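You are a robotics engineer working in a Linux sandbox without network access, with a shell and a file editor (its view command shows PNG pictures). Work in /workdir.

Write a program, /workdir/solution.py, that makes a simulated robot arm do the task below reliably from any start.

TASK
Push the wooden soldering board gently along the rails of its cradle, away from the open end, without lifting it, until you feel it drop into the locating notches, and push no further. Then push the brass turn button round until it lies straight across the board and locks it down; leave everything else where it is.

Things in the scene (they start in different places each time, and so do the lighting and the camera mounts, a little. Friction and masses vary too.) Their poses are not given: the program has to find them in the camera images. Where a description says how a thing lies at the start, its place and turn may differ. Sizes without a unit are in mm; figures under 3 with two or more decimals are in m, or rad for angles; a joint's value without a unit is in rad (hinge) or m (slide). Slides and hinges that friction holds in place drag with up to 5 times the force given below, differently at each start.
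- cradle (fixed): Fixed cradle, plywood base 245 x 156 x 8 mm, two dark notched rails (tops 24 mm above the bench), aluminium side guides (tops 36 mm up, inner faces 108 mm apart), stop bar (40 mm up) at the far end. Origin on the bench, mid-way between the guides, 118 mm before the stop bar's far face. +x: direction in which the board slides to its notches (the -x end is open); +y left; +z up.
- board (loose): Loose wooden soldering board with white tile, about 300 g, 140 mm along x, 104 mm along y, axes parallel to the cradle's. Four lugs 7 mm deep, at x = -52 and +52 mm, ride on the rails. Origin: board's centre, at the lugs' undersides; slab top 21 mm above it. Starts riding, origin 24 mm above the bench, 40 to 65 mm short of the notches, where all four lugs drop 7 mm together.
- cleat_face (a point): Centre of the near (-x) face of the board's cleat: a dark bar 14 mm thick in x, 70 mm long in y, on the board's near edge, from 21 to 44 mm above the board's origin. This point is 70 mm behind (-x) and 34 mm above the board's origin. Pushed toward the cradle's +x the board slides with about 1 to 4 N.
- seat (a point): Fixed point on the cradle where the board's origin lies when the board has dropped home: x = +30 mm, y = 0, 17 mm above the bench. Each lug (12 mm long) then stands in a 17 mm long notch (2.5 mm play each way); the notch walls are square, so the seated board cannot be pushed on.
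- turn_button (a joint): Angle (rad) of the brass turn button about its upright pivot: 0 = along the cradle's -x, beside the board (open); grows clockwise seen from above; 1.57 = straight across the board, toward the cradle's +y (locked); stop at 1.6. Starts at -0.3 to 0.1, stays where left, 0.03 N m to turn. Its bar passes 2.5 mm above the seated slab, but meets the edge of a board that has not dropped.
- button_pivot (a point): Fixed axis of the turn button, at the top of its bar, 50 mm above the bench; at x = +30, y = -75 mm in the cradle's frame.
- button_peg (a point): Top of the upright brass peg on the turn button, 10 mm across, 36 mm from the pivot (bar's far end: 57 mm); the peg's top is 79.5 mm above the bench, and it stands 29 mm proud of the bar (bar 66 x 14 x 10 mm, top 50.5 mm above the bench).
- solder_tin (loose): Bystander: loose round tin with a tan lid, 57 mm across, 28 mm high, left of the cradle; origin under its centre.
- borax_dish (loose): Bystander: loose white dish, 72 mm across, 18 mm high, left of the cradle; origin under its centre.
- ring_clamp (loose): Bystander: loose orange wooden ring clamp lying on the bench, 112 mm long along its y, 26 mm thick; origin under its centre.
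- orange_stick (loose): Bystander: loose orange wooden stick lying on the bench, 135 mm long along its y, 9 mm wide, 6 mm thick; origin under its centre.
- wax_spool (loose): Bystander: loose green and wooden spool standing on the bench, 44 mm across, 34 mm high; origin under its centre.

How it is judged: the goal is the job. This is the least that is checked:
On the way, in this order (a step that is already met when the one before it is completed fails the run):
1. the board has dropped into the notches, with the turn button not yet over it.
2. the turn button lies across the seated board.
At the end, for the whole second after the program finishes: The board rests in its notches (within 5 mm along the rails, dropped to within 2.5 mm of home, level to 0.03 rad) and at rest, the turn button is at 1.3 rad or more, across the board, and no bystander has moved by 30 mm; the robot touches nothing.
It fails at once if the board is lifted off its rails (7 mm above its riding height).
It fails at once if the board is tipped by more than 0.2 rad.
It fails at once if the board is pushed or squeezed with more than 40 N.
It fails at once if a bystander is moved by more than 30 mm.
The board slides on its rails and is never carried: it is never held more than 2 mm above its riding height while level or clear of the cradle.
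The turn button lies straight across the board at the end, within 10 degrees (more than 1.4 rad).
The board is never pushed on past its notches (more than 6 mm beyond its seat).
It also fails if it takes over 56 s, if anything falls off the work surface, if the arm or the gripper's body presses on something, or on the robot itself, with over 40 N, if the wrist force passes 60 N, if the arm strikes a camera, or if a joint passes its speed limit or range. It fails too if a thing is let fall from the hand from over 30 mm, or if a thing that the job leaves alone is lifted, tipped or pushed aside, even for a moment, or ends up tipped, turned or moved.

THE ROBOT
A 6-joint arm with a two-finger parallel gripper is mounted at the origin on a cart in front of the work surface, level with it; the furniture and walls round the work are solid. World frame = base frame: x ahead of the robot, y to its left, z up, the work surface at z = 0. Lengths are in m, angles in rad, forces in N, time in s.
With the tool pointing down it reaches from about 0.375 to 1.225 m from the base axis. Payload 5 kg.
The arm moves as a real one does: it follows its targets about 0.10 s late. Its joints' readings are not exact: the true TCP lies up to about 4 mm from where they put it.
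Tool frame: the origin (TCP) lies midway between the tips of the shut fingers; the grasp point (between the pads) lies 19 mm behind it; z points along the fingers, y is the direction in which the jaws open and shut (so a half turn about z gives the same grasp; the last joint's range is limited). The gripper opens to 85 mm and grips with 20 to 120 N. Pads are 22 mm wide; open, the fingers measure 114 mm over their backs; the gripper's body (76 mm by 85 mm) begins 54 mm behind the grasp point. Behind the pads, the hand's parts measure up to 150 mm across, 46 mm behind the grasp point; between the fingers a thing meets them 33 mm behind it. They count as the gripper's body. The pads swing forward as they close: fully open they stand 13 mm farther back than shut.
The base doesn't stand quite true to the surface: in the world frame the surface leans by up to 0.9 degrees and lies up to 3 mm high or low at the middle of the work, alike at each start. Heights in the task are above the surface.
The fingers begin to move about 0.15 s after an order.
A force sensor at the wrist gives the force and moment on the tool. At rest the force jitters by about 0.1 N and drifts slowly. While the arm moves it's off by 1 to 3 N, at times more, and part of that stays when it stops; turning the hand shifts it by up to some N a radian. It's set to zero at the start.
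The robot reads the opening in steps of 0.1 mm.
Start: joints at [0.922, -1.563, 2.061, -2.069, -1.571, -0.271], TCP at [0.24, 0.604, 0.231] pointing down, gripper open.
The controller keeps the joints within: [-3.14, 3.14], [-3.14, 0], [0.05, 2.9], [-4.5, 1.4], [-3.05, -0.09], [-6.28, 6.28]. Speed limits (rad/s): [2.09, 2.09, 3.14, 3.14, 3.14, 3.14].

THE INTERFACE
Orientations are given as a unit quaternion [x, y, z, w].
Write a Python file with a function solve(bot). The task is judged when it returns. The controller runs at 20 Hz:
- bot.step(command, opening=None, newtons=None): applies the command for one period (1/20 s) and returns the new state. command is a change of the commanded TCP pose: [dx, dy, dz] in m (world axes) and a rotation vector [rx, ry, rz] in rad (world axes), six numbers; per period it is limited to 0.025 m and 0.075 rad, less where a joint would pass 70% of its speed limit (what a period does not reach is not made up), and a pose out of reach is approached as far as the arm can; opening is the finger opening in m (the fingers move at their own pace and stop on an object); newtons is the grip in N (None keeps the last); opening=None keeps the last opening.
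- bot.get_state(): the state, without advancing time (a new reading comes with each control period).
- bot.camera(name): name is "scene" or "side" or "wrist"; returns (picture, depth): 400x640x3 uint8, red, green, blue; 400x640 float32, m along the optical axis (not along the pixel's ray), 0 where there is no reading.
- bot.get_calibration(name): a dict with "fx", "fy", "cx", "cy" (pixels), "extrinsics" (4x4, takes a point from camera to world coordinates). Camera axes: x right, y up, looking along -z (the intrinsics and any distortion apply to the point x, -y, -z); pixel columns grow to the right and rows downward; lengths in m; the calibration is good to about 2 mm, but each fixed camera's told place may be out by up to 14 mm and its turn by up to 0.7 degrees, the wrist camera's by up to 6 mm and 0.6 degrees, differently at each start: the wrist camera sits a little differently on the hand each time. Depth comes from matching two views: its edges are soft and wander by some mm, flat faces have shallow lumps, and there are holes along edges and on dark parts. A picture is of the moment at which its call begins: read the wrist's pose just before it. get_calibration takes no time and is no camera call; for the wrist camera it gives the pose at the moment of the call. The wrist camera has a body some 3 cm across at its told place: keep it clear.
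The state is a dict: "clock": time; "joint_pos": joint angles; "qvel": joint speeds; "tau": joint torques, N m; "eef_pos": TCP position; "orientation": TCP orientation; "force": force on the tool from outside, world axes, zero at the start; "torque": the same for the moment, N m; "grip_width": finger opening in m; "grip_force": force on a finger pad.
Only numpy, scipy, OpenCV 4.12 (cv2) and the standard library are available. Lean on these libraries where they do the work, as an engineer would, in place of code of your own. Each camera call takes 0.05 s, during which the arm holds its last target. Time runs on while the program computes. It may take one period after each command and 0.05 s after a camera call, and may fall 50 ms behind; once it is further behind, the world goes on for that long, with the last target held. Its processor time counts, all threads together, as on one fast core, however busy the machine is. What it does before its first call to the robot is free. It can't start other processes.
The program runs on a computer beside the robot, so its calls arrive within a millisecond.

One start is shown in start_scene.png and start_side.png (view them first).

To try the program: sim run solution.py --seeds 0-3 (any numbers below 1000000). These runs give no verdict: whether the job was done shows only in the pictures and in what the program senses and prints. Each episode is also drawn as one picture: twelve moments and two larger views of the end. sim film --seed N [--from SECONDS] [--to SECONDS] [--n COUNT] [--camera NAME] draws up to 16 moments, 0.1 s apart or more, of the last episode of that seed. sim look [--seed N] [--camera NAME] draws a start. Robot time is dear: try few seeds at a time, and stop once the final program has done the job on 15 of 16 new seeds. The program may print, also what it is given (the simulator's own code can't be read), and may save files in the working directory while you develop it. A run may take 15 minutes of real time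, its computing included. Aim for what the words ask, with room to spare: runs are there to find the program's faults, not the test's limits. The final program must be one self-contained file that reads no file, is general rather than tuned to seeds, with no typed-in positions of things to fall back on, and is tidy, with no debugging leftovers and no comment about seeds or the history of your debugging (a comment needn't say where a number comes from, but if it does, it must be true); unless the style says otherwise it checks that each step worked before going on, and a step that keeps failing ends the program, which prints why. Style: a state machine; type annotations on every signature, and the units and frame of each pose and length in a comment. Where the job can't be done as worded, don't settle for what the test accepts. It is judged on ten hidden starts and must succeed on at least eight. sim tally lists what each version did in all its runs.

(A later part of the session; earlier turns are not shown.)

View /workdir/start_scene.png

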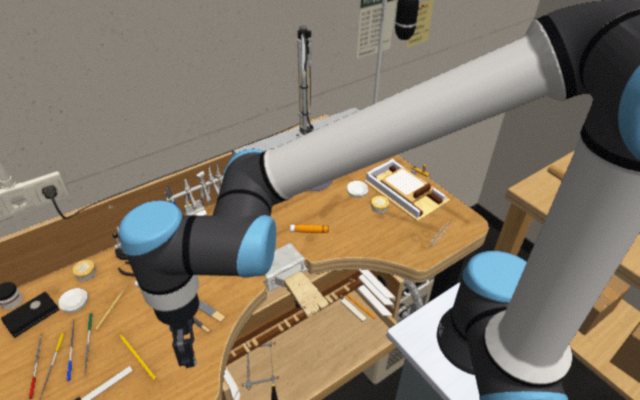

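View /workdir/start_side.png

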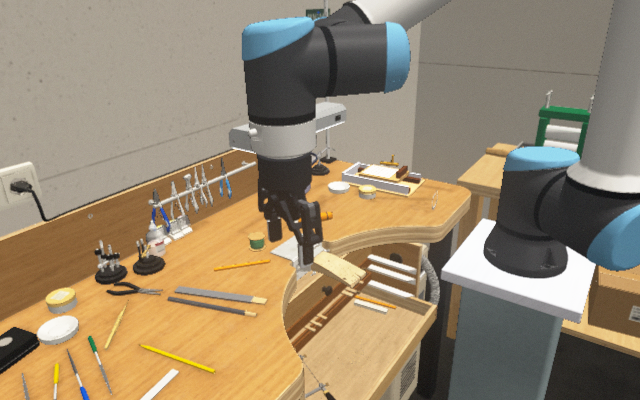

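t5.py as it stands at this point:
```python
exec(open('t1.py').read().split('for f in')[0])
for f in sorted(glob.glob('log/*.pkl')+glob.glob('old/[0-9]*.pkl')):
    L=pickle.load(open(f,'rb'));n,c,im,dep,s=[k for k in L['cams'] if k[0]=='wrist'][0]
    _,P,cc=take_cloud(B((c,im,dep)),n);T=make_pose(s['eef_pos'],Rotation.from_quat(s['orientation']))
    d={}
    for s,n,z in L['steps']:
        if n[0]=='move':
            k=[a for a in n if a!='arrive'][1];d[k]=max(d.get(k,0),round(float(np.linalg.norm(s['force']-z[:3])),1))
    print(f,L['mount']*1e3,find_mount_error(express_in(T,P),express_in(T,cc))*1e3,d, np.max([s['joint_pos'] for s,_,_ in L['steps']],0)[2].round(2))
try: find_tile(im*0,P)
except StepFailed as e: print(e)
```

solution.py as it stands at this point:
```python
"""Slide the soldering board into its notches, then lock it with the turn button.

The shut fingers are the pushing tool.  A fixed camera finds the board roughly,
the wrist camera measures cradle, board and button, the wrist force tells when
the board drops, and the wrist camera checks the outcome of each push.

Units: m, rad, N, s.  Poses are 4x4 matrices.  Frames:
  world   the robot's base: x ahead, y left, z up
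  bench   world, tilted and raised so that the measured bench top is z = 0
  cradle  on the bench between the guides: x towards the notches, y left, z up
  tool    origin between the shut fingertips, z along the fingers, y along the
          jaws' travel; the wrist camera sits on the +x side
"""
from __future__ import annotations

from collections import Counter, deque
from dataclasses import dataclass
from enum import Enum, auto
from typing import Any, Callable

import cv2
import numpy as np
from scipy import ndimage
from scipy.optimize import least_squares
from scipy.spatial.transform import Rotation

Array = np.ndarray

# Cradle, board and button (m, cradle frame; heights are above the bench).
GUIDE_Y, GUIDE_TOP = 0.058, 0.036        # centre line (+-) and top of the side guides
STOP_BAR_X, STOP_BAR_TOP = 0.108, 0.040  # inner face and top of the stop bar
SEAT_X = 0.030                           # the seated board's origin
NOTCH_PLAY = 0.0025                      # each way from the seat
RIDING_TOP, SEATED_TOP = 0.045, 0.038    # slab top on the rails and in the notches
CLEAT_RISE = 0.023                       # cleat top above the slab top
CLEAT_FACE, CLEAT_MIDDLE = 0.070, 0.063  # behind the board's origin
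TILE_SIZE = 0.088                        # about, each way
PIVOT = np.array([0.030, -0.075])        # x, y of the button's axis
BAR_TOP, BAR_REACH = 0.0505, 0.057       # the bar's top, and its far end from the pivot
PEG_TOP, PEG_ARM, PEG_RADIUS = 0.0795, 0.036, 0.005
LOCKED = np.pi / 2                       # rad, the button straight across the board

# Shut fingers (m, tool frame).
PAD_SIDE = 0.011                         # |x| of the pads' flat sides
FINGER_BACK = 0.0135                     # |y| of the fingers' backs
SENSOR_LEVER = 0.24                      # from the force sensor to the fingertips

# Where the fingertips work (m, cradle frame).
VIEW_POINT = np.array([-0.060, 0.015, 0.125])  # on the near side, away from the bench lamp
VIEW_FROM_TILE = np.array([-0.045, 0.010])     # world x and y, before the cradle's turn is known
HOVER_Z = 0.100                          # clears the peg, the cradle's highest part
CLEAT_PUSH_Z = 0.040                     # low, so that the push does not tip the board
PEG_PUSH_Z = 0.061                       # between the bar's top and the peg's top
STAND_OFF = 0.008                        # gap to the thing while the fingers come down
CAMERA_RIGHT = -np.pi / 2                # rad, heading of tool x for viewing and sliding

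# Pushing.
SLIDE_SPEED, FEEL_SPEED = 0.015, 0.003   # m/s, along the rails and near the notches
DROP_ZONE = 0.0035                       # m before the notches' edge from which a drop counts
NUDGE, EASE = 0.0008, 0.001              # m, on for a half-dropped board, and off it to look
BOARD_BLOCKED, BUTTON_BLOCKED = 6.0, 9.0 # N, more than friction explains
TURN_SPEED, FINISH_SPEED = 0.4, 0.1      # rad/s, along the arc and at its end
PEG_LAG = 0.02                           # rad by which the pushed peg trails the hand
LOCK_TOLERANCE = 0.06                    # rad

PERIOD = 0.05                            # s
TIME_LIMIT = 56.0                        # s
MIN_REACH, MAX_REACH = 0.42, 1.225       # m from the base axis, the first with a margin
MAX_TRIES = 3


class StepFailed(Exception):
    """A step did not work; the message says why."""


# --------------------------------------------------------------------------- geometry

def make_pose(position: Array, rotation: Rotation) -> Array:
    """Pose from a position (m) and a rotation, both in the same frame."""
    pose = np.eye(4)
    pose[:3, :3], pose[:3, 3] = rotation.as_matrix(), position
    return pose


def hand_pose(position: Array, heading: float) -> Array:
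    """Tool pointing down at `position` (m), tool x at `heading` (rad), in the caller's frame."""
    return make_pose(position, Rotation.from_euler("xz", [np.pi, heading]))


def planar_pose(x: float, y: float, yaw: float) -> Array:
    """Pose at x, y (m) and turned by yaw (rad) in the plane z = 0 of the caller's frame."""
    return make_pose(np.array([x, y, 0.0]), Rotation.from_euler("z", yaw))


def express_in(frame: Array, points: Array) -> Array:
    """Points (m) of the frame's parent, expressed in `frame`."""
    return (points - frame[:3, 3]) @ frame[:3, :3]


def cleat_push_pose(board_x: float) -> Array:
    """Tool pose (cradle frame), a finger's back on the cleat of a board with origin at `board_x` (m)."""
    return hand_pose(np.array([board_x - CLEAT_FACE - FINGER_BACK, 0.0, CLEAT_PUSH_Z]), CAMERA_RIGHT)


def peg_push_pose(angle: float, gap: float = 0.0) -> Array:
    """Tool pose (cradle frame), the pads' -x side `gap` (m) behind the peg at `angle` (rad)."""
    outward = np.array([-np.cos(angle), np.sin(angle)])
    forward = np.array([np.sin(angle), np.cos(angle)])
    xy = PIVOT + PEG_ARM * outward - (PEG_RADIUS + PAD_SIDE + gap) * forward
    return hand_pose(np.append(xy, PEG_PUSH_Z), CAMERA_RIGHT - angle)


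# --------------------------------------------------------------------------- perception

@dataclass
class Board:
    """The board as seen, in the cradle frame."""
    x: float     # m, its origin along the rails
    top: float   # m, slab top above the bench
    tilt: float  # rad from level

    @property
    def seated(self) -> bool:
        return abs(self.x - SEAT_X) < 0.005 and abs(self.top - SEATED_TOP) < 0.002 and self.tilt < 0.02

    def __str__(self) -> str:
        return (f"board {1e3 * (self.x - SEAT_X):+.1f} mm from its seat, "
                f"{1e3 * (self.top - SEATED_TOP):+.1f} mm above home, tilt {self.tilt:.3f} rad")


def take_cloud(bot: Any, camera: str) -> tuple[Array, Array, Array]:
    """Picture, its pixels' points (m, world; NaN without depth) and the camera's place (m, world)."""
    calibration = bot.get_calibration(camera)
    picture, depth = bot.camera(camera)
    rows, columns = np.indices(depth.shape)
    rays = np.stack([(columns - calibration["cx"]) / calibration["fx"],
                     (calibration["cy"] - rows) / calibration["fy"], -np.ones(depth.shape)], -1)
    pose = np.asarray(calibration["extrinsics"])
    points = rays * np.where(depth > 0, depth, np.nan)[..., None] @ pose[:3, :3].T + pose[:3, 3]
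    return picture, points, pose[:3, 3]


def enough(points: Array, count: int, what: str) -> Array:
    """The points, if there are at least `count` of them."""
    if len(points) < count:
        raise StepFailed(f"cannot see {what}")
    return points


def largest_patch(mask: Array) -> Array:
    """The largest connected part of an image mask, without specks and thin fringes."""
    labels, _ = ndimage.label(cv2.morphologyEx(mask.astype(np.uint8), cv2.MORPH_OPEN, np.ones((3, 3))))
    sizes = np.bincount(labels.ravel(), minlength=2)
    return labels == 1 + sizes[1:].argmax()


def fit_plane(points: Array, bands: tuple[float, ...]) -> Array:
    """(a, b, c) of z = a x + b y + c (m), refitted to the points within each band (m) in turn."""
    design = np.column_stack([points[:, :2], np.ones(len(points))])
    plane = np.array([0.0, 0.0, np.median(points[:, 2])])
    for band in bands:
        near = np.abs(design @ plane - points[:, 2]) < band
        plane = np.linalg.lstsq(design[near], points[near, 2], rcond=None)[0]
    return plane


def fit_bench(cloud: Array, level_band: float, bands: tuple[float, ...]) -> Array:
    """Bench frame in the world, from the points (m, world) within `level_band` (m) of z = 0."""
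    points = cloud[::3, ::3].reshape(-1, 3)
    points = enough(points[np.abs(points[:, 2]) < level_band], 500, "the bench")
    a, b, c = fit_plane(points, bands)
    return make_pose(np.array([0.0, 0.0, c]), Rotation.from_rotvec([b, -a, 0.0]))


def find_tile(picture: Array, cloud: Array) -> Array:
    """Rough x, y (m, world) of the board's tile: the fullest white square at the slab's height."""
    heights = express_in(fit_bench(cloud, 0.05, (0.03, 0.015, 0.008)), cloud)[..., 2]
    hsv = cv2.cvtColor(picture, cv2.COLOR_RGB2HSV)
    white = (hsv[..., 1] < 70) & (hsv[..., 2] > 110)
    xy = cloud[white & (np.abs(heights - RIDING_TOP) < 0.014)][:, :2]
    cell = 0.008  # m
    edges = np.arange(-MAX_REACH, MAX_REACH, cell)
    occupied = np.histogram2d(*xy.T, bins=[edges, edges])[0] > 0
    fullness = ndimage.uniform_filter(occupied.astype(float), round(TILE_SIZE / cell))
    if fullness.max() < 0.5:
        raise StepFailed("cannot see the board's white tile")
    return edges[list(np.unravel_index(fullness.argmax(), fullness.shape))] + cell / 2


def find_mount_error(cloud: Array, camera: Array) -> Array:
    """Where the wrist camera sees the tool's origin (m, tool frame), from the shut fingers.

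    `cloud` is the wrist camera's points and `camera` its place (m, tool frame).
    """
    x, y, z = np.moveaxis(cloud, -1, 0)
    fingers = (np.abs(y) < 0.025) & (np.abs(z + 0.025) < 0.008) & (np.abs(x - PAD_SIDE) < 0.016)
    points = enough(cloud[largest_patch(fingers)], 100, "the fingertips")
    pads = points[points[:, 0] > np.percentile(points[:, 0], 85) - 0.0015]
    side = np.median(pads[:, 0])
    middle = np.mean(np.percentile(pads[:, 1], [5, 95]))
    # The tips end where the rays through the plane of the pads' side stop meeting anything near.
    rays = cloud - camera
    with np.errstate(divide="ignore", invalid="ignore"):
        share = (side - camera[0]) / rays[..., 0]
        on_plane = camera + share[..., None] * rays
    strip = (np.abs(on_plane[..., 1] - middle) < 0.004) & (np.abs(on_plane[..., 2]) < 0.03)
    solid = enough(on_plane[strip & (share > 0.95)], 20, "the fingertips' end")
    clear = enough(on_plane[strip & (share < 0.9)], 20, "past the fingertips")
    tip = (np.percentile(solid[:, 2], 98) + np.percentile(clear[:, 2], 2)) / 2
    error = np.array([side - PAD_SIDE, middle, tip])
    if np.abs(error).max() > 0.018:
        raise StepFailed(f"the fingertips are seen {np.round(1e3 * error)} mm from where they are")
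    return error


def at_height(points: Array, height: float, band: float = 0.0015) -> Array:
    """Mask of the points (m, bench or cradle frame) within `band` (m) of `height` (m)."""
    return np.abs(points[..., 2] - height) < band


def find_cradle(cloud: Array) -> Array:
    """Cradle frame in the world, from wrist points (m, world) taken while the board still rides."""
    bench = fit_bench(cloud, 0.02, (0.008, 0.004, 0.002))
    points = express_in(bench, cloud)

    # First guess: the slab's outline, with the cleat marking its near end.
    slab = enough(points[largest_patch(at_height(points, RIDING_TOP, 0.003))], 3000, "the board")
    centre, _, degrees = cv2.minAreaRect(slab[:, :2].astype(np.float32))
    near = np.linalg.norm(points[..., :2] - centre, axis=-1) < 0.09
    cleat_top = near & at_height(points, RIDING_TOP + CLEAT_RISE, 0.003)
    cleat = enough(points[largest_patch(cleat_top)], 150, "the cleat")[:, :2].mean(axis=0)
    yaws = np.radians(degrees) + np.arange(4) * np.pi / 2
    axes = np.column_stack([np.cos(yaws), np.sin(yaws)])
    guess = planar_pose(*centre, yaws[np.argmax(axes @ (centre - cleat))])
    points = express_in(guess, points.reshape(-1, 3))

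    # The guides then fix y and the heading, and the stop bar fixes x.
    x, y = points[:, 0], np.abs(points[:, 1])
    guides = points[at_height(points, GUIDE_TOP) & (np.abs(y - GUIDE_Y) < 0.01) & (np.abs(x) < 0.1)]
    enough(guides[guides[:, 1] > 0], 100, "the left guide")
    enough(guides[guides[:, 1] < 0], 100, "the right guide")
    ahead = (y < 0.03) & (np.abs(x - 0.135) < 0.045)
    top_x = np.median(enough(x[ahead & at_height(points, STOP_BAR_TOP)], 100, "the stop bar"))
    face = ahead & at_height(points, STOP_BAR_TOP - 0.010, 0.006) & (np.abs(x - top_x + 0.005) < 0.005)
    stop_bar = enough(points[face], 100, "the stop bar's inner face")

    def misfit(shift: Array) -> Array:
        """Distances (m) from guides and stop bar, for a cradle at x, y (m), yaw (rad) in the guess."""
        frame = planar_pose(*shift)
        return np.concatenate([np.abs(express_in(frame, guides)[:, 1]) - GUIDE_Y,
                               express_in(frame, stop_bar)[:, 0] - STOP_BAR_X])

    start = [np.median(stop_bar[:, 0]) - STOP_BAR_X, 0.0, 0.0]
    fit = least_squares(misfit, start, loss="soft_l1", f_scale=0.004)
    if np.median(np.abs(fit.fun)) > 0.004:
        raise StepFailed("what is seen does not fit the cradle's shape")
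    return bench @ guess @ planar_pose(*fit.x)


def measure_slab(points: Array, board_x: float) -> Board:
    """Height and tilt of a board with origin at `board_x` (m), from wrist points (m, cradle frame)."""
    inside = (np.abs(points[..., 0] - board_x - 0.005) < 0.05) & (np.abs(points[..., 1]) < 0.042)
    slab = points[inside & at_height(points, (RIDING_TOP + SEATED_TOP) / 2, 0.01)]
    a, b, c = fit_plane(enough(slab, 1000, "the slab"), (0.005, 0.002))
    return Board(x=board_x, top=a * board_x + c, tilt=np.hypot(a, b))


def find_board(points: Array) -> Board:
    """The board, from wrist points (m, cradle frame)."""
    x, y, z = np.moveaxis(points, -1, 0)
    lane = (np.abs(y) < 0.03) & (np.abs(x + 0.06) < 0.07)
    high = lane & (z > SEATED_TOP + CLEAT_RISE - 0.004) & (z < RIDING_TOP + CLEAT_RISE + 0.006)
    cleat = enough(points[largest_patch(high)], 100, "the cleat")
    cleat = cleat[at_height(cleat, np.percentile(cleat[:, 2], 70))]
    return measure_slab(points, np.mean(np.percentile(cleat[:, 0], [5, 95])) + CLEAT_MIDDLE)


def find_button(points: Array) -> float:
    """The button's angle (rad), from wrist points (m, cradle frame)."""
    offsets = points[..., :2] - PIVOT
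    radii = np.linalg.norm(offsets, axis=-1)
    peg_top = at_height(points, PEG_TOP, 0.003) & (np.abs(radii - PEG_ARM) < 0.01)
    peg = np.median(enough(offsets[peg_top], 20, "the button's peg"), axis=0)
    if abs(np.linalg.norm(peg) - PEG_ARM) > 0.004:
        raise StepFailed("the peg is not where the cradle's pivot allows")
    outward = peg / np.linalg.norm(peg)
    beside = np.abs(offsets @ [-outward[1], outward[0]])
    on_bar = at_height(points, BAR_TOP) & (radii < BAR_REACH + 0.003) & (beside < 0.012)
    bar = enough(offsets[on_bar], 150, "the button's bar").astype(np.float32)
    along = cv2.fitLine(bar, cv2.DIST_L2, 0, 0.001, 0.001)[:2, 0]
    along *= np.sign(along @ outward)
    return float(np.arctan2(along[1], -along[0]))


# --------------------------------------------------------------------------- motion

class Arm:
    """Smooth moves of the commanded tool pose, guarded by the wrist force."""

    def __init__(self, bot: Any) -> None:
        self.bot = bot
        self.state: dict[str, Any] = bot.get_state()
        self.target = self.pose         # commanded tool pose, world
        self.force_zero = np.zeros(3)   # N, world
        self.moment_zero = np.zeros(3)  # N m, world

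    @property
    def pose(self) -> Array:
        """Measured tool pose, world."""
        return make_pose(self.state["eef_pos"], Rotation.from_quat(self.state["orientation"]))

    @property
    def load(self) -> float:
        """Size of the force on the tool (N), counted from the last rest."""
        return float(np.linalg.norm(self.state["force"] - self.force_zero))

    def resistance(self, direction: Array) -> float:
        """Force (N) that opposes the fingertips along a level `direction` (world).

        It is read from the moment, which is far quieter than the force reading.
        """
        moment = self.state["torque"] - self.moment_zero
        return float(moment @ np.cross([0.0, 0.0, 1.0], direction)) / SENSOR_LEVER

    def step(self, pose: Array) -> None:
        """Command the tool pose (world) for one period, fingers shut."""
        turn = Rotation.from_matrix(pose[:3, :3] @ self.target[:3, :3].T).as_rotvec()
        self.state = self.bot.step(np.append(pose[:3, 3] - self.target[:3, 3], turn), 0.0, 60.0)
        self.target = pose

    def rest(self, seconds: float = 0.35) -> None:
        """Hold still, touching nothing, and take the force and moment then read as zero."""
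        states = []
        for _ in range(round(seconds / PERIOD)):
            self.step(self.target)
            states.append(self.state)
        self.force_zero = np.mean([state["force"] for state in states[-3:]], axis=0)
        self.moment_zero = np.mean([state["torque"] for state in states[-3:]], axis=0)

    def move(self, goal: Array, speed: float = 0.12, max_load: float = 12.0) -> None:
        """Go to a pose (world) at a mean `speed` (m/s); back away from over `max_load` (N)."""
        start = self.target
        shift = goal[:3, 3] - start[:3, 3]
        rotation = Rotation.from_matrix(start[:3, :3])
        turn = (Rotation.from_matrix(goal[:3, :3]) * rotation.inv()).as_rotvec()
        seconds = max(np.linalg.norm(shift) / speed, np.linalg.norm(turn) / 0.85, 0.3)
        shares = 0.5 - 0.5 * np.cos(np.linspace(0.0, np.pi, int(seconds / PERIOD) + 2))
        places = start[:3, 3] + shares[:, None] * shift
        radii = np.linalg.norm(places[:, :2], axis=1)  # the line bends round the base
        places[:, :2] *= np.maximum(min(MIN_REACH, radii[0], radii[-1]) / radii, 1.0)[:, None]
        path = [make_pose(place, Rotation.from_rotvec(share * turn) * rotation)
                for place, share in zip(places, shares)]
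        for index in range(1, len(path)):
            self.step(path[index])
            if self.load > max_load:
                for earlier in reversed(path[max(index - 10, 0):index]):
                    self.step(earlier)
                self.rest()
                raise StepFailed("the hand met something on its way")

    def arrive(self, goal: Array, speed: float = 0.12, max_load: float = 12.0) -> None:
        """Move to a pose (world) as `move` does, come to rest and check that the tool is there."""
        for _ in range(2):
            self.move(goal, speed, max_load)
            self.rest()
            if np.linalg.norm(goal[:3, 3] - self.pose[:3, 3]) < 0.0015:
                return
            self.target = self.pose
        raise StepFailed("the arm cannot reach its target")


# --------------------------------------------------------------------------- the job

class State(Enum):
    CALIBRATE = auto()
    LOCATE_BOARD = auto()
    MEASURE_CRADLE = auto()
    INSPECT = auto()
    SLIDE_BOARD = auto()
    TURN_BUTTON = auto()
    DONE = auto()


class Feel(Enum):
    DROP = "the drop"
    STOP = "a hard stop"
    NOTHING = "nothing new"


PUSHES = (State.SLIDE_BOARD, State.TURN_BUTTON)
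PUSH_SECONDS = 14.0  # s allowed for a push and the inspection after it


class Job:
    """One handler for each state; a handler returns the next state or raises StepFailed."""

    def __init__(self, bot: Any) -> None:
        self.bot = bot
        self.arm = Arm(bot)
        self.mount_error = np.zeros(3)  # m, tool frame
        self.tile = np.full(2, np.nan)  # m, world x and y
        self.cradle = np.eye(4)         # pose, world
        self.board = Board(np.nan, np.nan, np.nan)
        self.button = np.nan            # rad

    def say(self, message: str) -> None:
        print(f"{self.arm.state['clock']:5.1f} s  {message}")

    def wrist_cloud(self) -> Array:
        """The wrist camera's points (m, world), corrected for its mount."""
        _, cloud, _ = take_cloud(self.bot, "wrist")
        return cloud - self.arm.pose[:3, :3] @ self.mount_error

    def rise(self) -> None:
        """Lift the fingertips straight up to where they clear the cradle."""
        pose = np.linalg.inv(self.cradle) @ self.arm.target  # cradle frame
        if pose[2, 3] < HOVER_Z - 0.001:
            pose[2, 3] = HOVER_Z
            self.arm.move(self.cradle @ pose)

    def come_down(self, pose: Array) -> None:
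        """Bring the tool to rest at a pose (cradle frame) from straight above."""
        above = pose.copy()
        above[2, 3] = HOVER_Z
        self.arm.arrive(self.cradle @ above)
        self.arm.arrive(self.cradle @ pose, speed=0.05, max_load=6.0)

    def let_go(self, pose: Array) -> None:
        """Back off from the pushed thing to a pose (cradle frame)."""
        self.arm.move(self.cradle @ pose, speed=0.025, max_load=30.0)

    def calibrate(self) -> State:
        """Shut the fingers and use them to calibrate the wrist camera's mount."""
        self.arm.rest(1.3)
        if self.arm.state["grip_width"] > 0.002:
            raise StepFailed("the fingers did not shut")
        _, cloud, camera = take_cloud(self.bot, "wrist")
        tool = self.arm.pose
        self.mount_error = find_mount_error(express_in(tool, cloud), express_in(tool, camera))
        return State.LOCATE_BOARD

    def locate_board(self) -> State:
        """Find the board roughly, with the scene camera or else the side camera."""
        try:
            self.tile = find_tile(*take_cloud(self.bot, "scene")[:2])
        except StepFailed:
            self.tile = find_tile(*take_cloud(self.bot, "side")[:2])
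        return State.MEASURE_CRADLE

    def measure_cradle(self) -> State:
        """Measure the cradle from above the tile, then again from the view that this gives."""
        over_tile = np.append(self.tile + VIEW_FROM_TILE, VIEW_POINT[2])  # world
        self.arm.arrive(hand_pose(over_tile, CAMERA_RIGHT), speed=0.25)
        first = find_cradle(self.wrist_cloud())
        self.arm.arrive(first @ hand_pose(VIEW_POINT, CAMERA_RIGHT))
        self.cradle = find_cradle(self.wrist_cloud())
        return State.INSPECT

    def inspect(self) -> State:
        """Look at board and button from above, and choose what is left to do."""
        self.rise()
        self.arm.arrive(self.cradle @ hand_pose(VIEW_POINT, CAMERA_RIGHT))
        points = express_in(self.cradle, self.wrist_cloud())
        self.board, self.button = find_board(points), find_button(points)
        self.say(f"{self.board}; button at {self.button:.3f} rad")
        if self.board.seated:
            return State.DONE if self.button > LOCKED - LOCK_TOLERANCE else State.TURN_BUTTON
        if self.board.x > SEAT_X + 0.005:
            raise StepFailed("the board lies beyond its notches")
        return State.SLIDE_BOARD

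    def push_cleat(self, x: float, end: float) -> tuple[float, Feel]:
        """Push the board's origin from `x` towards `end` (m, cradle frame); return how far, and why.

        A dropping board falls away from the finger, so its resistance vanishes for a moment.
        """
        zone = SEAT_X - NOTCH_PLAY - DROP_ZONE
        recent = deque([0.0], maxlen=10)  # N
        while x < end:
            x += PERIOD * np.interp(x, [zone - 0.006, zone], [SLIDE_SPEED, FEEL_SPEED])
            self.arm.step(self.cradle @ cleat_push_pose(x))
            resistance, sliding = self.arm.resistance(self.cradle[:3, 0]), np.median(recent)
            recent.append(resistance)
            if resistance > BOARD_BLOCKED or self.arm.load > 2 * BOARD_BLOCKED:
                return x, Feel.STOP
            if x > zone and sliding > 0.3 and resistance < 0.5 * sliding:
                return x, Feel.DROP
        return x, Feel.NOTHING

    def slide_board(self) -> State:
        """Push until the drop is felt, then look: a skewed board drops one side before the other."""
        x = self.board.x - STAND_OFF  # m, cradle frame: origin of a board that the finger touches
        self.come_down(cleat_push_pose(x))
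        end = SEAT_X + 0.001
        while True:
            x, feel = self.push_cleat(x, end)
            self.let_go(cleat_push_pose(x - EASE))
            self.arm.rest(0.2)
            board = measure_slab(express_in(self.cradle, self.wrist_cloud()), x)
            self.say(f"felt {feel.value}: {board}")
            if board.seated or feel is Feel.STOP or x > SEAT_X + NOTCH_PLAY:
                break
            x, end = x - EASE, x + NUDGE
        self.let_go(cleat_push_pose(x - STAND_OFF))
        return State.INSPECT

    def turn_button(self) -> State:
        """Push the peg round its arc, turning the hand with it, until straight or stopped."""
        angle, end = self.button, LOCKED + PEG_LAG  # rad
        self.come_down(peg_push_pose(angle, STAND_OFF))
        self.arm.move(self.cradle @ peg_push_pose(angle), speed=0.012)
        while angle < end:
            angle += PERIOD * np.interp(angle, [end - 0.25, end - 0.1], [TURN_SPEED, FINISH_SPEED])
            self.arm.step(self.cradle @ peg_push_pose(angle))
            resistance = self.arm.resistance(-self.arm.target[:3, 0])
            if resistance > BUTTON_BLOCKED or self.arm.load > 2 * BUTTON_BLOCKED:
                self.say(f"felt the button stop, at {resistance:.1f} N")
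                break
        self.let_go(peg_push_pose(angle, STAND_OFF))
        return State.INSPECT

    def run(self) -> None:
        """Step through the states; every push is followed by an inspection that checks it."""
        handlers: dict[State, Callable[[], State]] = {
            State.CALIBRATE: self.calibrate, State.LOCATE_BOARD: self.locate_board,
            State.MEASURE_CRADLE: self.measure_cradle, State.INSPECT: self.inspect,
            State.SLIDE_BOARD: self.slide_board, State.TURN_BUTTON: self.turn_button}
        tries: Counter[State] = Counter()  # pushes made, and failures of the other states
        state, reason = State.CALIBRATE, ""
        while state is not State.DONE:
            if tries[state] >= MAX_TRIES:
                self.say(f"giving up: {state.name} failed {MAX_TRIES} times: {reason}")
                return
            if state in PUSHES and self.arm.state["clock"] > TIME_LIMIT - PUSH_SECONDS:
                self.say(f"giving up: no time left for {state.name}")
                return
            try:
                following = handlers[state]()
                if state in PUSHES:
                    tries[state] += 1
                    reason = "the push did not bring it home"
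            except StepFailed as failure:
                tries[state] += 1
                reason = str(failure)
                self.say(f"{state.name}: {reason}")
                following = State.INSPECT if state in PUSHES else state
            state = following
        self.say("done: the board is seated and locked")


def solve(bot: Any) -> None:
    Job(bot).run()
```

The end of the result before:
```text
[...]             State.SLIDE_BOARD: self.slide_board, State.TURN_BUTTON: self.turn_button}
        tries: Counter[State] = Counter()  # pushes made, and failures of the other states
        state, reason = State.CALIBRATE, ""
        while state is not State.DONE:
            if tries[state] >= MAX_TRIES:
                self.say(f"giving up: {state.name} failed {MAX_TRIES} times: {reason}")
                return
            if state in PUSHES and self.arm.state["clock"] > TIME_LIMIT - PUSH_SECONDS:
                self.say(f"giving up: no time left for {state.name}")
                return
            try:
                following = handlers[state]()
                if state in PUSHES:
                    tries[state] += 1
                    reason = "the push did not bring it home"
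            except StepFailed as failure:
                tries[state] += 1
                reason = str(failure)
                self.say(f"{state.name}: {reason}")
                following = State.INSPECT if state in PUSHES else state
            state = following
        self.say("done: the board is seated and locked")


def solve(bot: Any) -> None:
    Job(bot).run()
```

```bash
cd /workdir; python3 - <<'E'
s=open('solution.py').read()
s=s.replace("BOARD_BLOCKED, BUTTON_BLOCKED = 6.0, 9.0 # N, more than friction explains\n","BOARD_BLOCKED = 6.0                      # N, more than the board's friction explains\nBUTTON_BLOCKED = 9.0                     # N at the peg, likewise\n")
s=s.replace("NUDGE, EASE = 0.0008, 0.001              # m, on for a half-dropped board, and off it to look\n","NUDGE = 0.0008                           # m further for a board that has not fully dropped\nEASE = 0.001                             # m back from the board, to let it settle\n")
open('solution.py','w').write(s)
E
cat > t6.py <<'E'
exec(open('t1.py').read().split('for f in')[0])
import solution
uf=ndimage.uniform_filter
def spy(a,n):
    r=uf(a,n);i,j=np.unravel_index(r.argmax(),r.shape);q=r.copy();q[i-14:i+15,j-14:j+15]=0;print('%.2f/%.2f'%(r.max(),q.max()),end='  ');return r
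ndimage.uniform_filter=spy
for f in sorted(glob.glob('log/*.pkl')+glob.glob('old/[0-9]*.pkl')):
    for n,c,im,dep,s in pickle.load(open(f,'rb'))['cams']:
        if n!='wrist':
            print(n,end=' ')
            try: find_tile(*take_cloud(B((c,im,dep)),n)[:2])
            except StepFailed: pass
    print()
E
python3 t6.py
```

```text
side 0.92/0.64  scene 1.00/0.12  
side 0.95/0.40  scene 1.00/0.13  
side 0.89/0.56  scene 1.00/0.27  
side 0.91/0.57  scene 1.00/0.15  
scene 0.98/0.26  
side 0.95/0.40  scene 1.00/0.13  
side 0.89/0.56  scene 1.00/0.27  
side 0.93/0.57  scene 0.99/0.24  
scene 0.98/0.22  
side 0.88/0.47  scene 0.98/0.26
```

```bash
cd /workdir; sim run solution.py --seeds 100-107
```

```text
seed 100: ran (29.9 s)
  peaks (forces smoothed over 0.04 s; joint_speed as a share of its limit): {'wrist_N': 2.12, 'joint_speed': 0.46}
  printed:
      6.5 s  board -43.8 mm from its seat, +7.6 mm above home, tilt 0.003 rad; button at -0.216 rad
     14.0 s  felt the drop: board -2.6 mm from its seat, +4.1 mm above home, tilt 0.073 rad
     15.2 s  felt nothing new: board -1.8 mm from its seat, +0.4 mm above home, tilt 0.002 rad
     16.6 s  board -2.4 mm from its seat, +0.6 mm above home, tilt 0.004 rad; button at -0.209 rad
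     28.6 s  board -2.4 mm from its seat, +0.6 mm above home, tilt 0.003 rad; button at 1.558 rad
     28.6 s  done: the board is seated and locked
seed 101: ran (29.85 s)
  peaks (forces smoothed over 0.04 s; joint_speed as a share of its limit): {'wrist_N': 4.54, 'joint_speed': 0.45}
  printed:
      6.5 s  board -57.1 mm from its seat, +7.5 mm above home, tilt 0.002 rad; button at 0.090 rad
     14.8 s  felt the drop: board -2.9 mm from its seat, +4.0 mm above home, tilt 0.074 rad
     15.9 s  felt nothing new: board -2.1 mm from its seat, +0.3 mm above home, tilt 0.003 rad
     17.4 s  board -2.2 mm from its seat, +0.5 mm above home, tilt 0.003 rad; button at 0.093 rad
     28.5 s  board -2.1 mm from its seat, +0.5 mm above home, tilt 0.003 rad; button at 1.585 rad
     28.5 s  done: the board is seated and locked
seed 102: ran (28.4 s)
  peaks (forces smoothed over 0.04 s; joint_speed as a share of its limit): {'wrist_N': 5.99, 'joint_speed': 0.46}
  printed:
      6.5 s  board -47.5 mm from its seat, +7.5 mm above home, tilt 0.002 rad; button at 0.095 rad
     14.4 s  felt the drop: board -2.3 mm from its seat, +0.1 mm above home, tilt 0.002 rad
     16.0 s  board -2.4 mm from its seat, +0.5 mm above home, tilt 0.002 rad; button at 0.091 rad
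     27.1 s  board -2.4 mm from its seat, +0.5 mm above home, tilt 0.003 rad; button at 1.557 rad
     27.1 s  done: the board is seated and locked
seed 103: ran (28.35 s)
  peaks (forces smoothed over 0.04 s; joint_speed as a share of its limit): {'wrist_N': 5.61, 'joint_speed': 0.46}
  printed:
      6.5 s  board -42.9 mm from its seat, +7.5 mm above home, tilt 0.003 rad; button at -0.016 rad
     14.1 s  felt the drop: board -2.1 mm from its seat, +0.2 mm above home, tilt 0.003 rad
     15.6 s  board -2.2 mm from its seat, +0.5 mm above home, tilt 0.003 rad; button at -0.022 rad
     27.0 s  board -2.2 mm from its seat, +0.5 mm above home, tilt 0.003 rad; button at 1.554 rad
     27.0 s  done: the board is seated and locked
seed 104: ran (29.8 s)
  peaks (forces smoothed over 0.04 s; joint_speed as a share of its limit): {'wrist_N': 1.95, 'joint_speed': 0.46}
  printed:
      6.5 s  board -53.4 mm from its seat, +7.6 mm above home, tilt 0.003 rad; button at -0.285 rad
     14.8 s  felt the drop: board -2.4 mm from its seat, +0.3 mm above home, tilt 0.002 rad
     16.3 s  board -2.8 mm from its seat, +0.6 mm above home, tilt 0.003 rad; button at -0.283 rad
     28.4 s  board -2.7 mm from its seat, +0.6 mm above home, tilt 0.002 rad; button at 1.578 rad
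     28.4 s  done: the board is seated and locked
seed 105: ran (30.15 s)
  peaks (forces smoothed over 0.04 s; joint_speed as a share of its limit): {'wrist_N': 5.35, 'joint_speed': 0.44}
  printed:
      6.5 s  board -54.5 mm from its seat, +7.5 mm above home, tilt 0.003 rad; button at -0.056 rad
     14.6 s  felt the drop: board -2.9 mm from its seat, +3.9 mm above home, tilt 0.075 rad
     15.8 s  felt nothing new: board -2.1 mm from its seat, +0.1 mm above home, tilt 0.002 rad
     17.3 s  board -1.9 mm from its seat, +0.5 mm above home, tilt 0.002 rad; button at -0.058 rad
     28.8 s  board -1.9 mm from its seat, +0.5 mm above home, tilt 0.002 rad; button at 1.584 rad
     28.8 s  done: the board is seated and locked
seed 106: ran (28.2 s)
  peaks (forces smoothed over 0.04 s; joint_speed as a share of its limit): {'wrist_N': 3.69, 'joint_speed': 0.45}
  printed:
      6.5 s  board -41.2 mm from its seat, +7.7 mm above home, tilt 0.002 rad; button at -0.166 rad
     13.5 s  felt the drop: board -3.6 mm from its seat, +0.7 mm above home, tilt 0.002 rad
     15.1 s  board -3.0 mm from its seat, +0.7 mm above home, tilt 0.003 rad; button at -0.166 rad
     26.9 s  board -3.0 mm from its seat, +0.7 mm above home, tilt 0.003 rad; button at 1.596 rad
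     26.9 s  done: the board is seated and locked
seed 107: ran (30.65 s)
  peaks (forces smoothed over 0.04 s; joint_speed as a share of its limit): {'wrist_N': 2.31, 'joint_speed': 0.47}
  printed:
      6.5 s  board -51.8 mm from its seat, +7.5 mm above home, tilt 0.003 rad; button at -0.228 rad
     14.6 s  felt the drop: board -2.5 mm from its seat, +3.6 mm above home, tilt 0.075 rad
     15.8 s  felt nothing new: board -1.7 mm from its seat, -0.1 mm above home, tilt 0.002 rad
     17.3 s  board -2.0 mm from its seat, +0.5 mm above home, tilt 0.003 rad; button at -0.234 rad
     29.3 s  board -2.0 mm from its seat, +0.5 mm above home, tilt 0.003 rad; button at 1.582 rad
     29.3 s  done: the board is seated and locked
seed 100 drawn, picture: /workdir/pics/film_24_100.png
seed 101 drawn, picture: /workdir/pics/film_24_101.png
seed 102 drawn, picture: /workdir/pics/film_24_102.png
seed 103 drawn, picture: /workdir/pics/film_24_103.png
seed 104 drawn, picture: /workdir/pics/film_24_104.png
seed 105 drawn, picture: /workdir/pics/film_24_105.png
seed 106 drawn, picture: /workdir/pics/film_24_106.png
seed 107 drawn, picture: /workdir/pics/film_24_107.png
8 run
```

```bash
cd /workdir; sim run solution.py --seeds 108-115 | grep -v drawn; python3 - <<'E'
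import cv2,glob,numpy as np
fs=sorted(glob.glob('pics/film_*_1[01][0-9].png'),key=lambda f:f[-7:]);print(len(fs))
t=[cv2.resize(cv2.imread(f)[675:,:600],(480,360)) for f in fs]
cv2.imwrite('a.png',np.vstack([np.hstack(t[i:i+4]) for i in range(0,16,4)]))
E
sim film --seed 106 --from 11 --to 26 --n 16 --camera side; sim tally
```

View /workdir/a.png

```text
seed 108: ran (30.9 s)
  peaks (forces smoothed over 0.04 s; joint_speed as a share of its limit): {'wrist_N': 2.73, 'joint_speed': 0.48}
  printed:
      6.5 s  board -55.3 mm from its seat, +7.5 mm above home, tilt 0.003 rad; button at -0.263 rad
     14.8 s  felt the drop: board -2.7 mm from its seat, +3.7 mm above home, tilt 0.074 rad
     15.9 s  felt nothing new: board -1.9 mm from its seat, -0.0 mm above home, tilt 0.002 rad
     17.5 s  board -1.9 mm from its seat, +0.5 mm above home, tilt 0.003 rad; button at -0.252 rad
     29.6 s  board -1.8 mm from its seat, +0.5 mm above home, tilt 0.003 rad; button at 1.549 rad
     29.6 s  done: the board is seated and locked
seed 109: ran (38.2 s)
  peaks (forces smoothed over 0.04 s; joint_speed as a share of its limit): {'wrist_N': 5.21, 'joint_speed': 0.44}
  printed:
      6.5 s  board -48.9 mm from its seat, +7.5 mm above home, tilt 0.003 rad; button at -0.086 rad
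     14.7 s  felt the drop: board -1.4 mm from its seat, +3.5 mm above home, tilt 0.073 rad
     15.8 s  felt nothing new: board -0.6 mm from its seat, -0.1 mm above home, tilt 0.002 rad
     17.4 s  board -1.6 mm from its seat, +0.4 mm above home, tilt 0.003 rad; button at -0.087 rad
     29.0 s  board -1.6 mm from its seat, +0.5 mm above home, tilt 0.003 rad; button at 1.507 rad
     36.9 s  board -1.6 mm from its seat, +0.5 mm above home, tilt 0.002 rad; button at 1.517 rad
     36.9 s  done: the board is seated and locked
seed 110: ran (29.6 s)
  peaks (forces smoothed over 0.04 s; joint_speed as a share of its limit): {'wrist_N': 5.56, 'joint_speed': 0.48}
  printed:
      6.6 s  board -54.2 mm from its seat, +7.5 mm above home, tilt 0.003 rad; button at -0.184 rad
     14.8 s  felt the drop: board -2.7 mm from its seat, +0.1 mm above home, tilt 0.002 rad
     16.4 s  board -2.5 mm from its seat, +0.5 mm above home, tilt 0.003 rad; button at -0.181 rad
     28.2 s  board -2.5 mm from its seat, +0.5 mm above home, tilt 0.003 rad; button at 1.579 rad
     28.2 s  done: the board is seated and locked
seed 111: ran (30.2 s)
  peaks (forces smoothed over 0.04 s; joint_speed as a share of its limit): {'wrist_N': 6.63, 'joint_speed': 0.45}
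  printed:
      6.5 s  board -44.8 mm from its seat, +7.3 mm above home, tilt 0.003 rad; button at -0.202 rad
     14.2 s  felt the drop: board -2.1 mm from its seat, +3.3 mm above home, tilt 0.075 rad
     15.4 s  felt nothing new: board -1.3 mm from its seat, -0.4 mm above home, tilt 0.002 rad
     16.9 s  board -1.3 mm from its seat, +0.4 mm above home, tilt 0.002 rad; button at -0.203 rad
     28.9 s  board -1.4 mm from its seat, +0.4 mm above home, tilt 0.003 rad; button at 1.550 rad
     28.9 s  done: the board is seated and locked
seed 112: ran (30.0 s)
  peaks (forces smoothed over 0.04 s; joint_speed as a share of its limit): {'wrist_N': 5.26, 'joint_speed': 0.45}
  printed:
      6.5 s  board -62.2 mm from its seat, +7.5 mm above home, tilt 0.002 rad; button at -0.179 rad
     15.3 s  felt the drop: board -2.4 mm from its seat, -0.0 mm above home, tilt 0.002 rad
     16.9 s  board -2.3 mm from its seat, +0.5 mm above home, tilt 0.003 rad; button at -0.175 rad
     28.6 s  board -2.3 mm from its seat, +0.5 mm above home, tilt 0.002 rad; button at 1.564 rad
     28.6 s  done: the board is seated and locked
seed 113: ran (30.35 s)
  peaks (forces smoothed over 0.04 s; joint_speed as a share of its limit): {'wrist_N': 2.88, 'joint_speed': 0.47}
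  printed:
      6.5 s  board -52.1 mm from its seat, +7.3 mm above home, tilt 0.002 rad; button at -0.281 rad
     15.3 s  felt the drop: board -0.7 mm from its seat, -0.4 mm above home, tilt 0.002 rad
     16.9 s  board -1.7 mm from its seat, +0.3 mm above home, tilt 0.003 rad; button at -0.278 rad
     29.0 s  board -1.8 mm from its seat, +0.4 mm above home, tilt 0.003 rad; button at 1.529 rad
     29.0 s  done: the board is seated and locked
seed 114: ran (28.3 s)
  peaks (forces smoothed over 0.04 s; joint_speed as a share of its limit): {'wrist_N': 4.81, 'joint_speed': 0.44}
  printed:
      6.5 s  board -49.3 mm from its seat, +7.6 mm above home, tilt 0.002 rad; button at 0.054 rad
     14.3 s  felt the drop: board -2.7 mm from its seat, +0.1 mm above home, tilt 0.003 rad
     15.8 s  board -2.5 mm from its seat, +0.6 mm above home, tilt 0.003 rad; button at 0.065 rad
     26.9 s  board -2.5 mm from its seat, +0.6 mm above home, tilt 0.003 rad; button at 1.569 rad
     26.9 s  done: the board is seated and locked
seed 115: ran (31.25 s)
  peaks (forces smoothed over 0.04 s; joint_speed as a share of its limit): {'wrist_N': 3.17, 'joint_speed': 0.44}
  printed:
      6.5 s  board -64.8 mm from its seat, +7.6 mm above home, tilt 0.002 rad; button at -0.211 rad
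     15.3 s  felt the drop: board -3.2 mm from its seat, +3.9 mm above home, tilt 0.072 rad
     16.4 s  felt nothing new: board -2.4 mm from its seat, +0.2 mm above home, tilt 0.002 rad
     18.0 s  board -2.2 mm from its seat, +0.6 mm above home, tilt 0.004 rad; button at -0.214 rad
     29.9 s  board -2.2 mm from its seat, +0.6 mm above home, tilt 0.003 rad; button at 1.578 rad
     29.9 s  done: the board is seated and locked
8 run
16
picture: /workdir/pics/part_0_106.png
version 1, grab.py: 4 runs, on seeds 0-3; peak wrist force 0 N, highest fall 0 mm, largest shift of a thing to be left alone 0 mm
version 2, grab2.py: 2 runs, on seeds 0-1; peak wrist force 0 N, highest fall 0 mm, largest shift of a thing to be left alone 0 mm
version 3, dev.py: 2 runs, on seeds 0-1; peak wrist force 14 N, highest fall 1 mm, largest shift of a thing to be left alone 0 mm
version 4, dev.py: 4 runs, on seeds 2-5; peak wrist force 10 N, highest fall 1 mm, largest shift of a thing to be left alone 0 mm
version 5, dev.py: 4 runs, on seeds 4-7; peak wrist force 11 N, highest fall 1 mm, largest shift of a thing to be left alone 0 mm
version 6, solution.py as it stands: 16 runs, on seeds 100-115; peak wrist force 7 N, highest fall 2 mm, largest shift of a thing to be left alone 0 mm
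```

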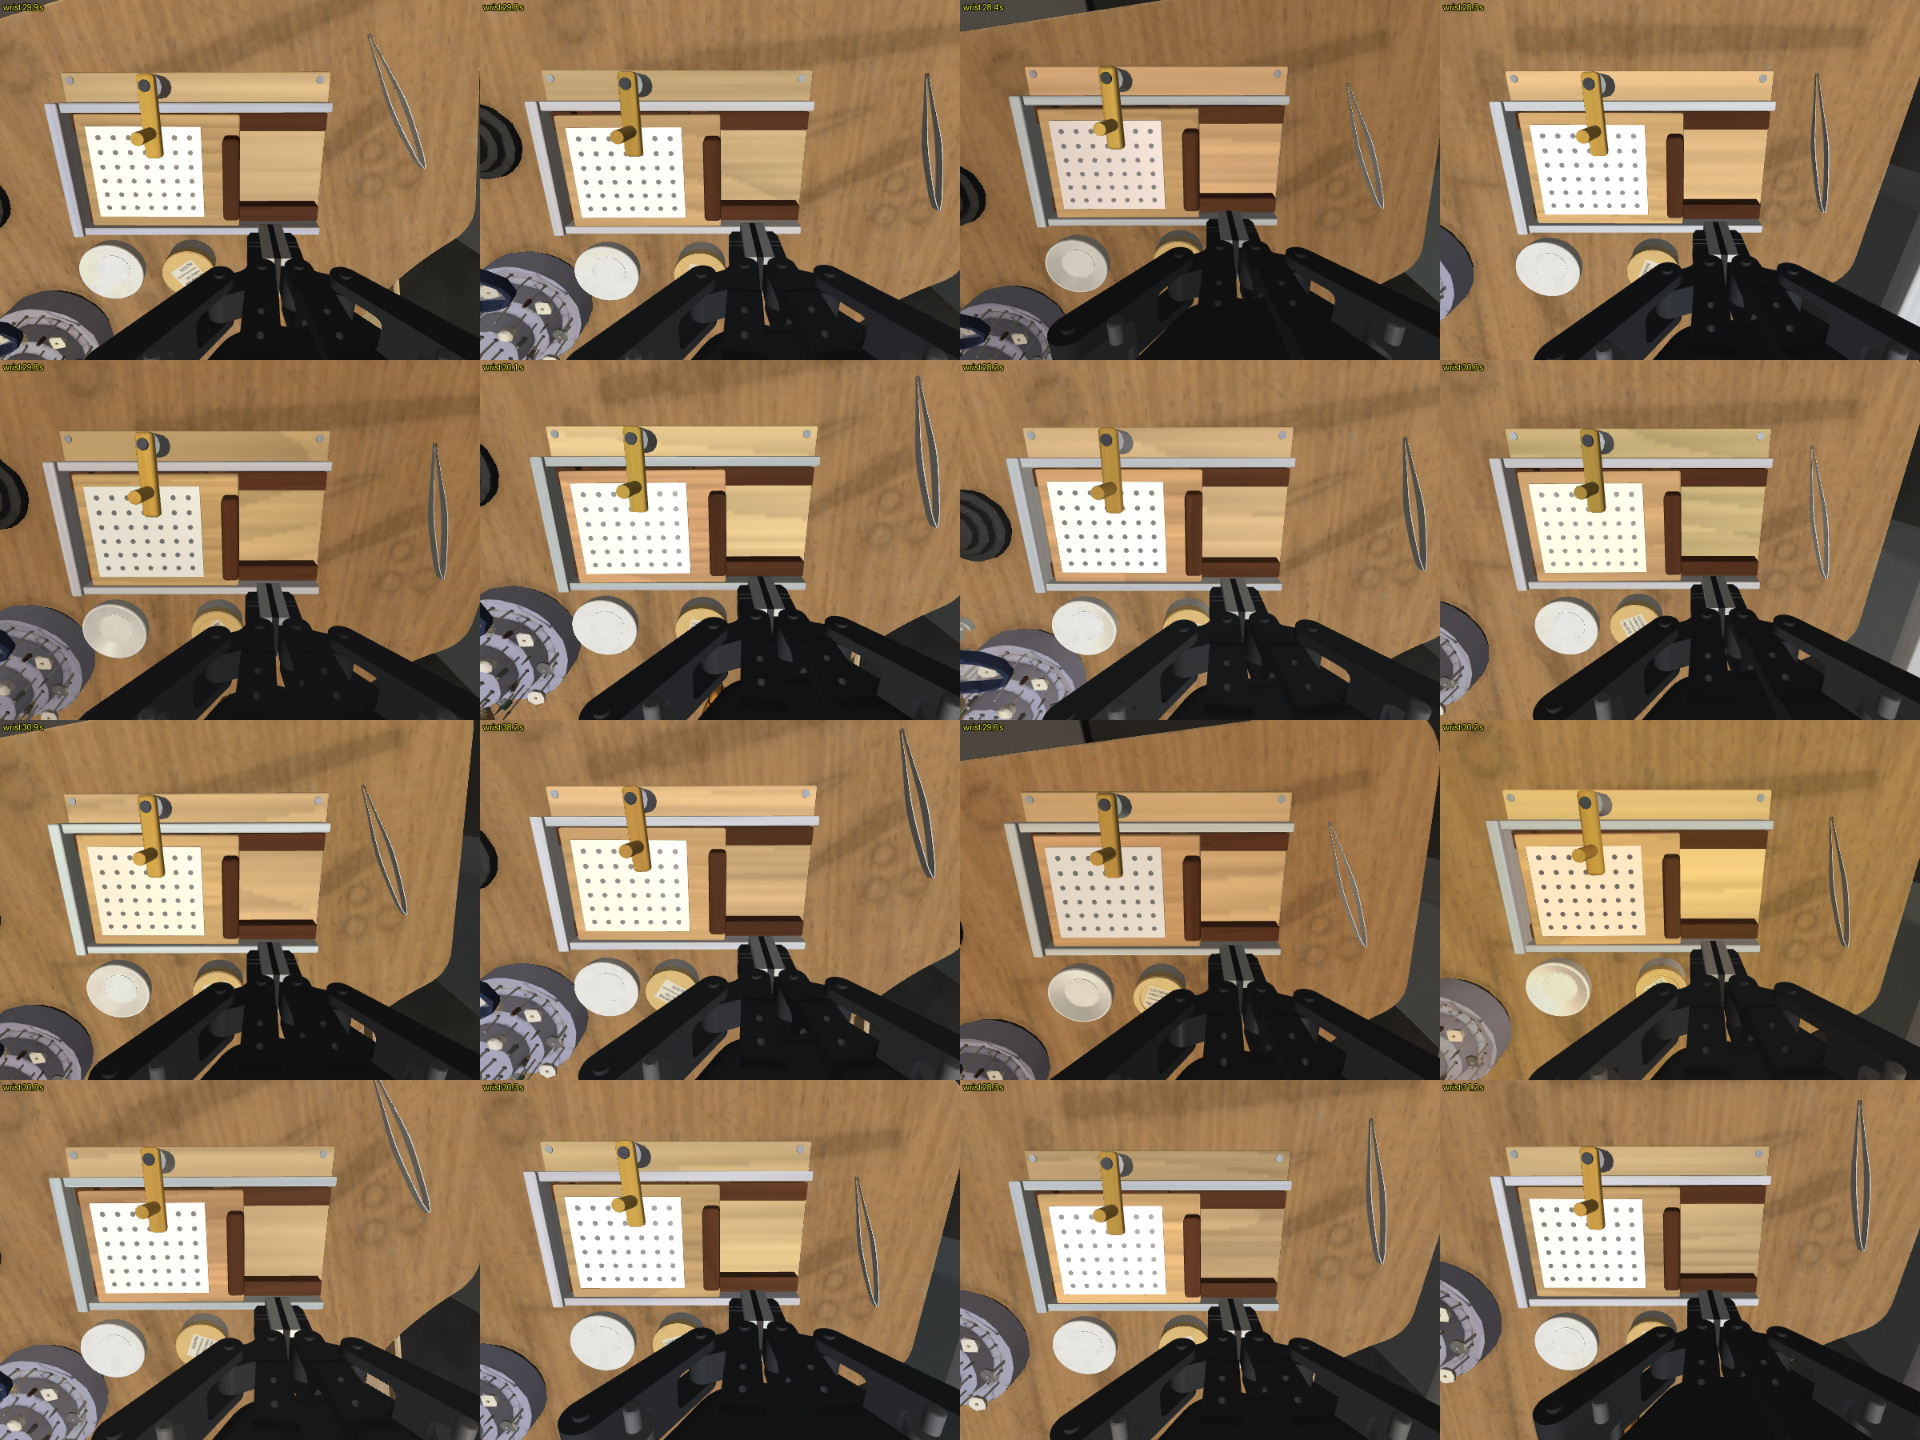

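View /workdir/pics/part_0_106.png

```bash
cd /workdir; rm -rf old log __pycache__ h_*.pkl t[1-6].py v*.py f.py grab*.py dev.py wrap.txt a.png b.png c.png; ls; sim tally | tail -1
```

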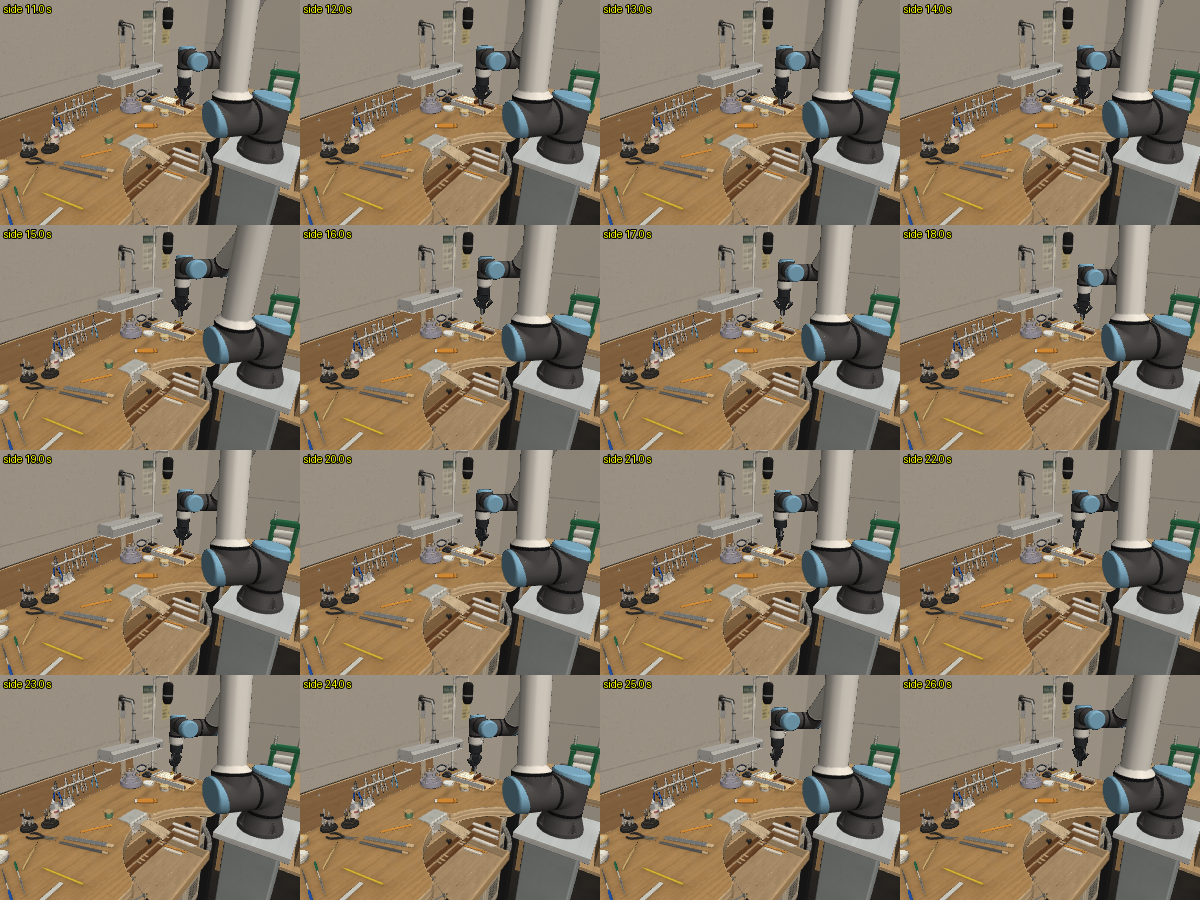

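```text
pics
solution.py
start_scene.png
start_side.png
version 6, solution.py as it stands: 16 runs, on seeds 100-115; peak wrist force 7 N, highest fall 2 mm, largest shift of a thing to be left alone 0 mm
```

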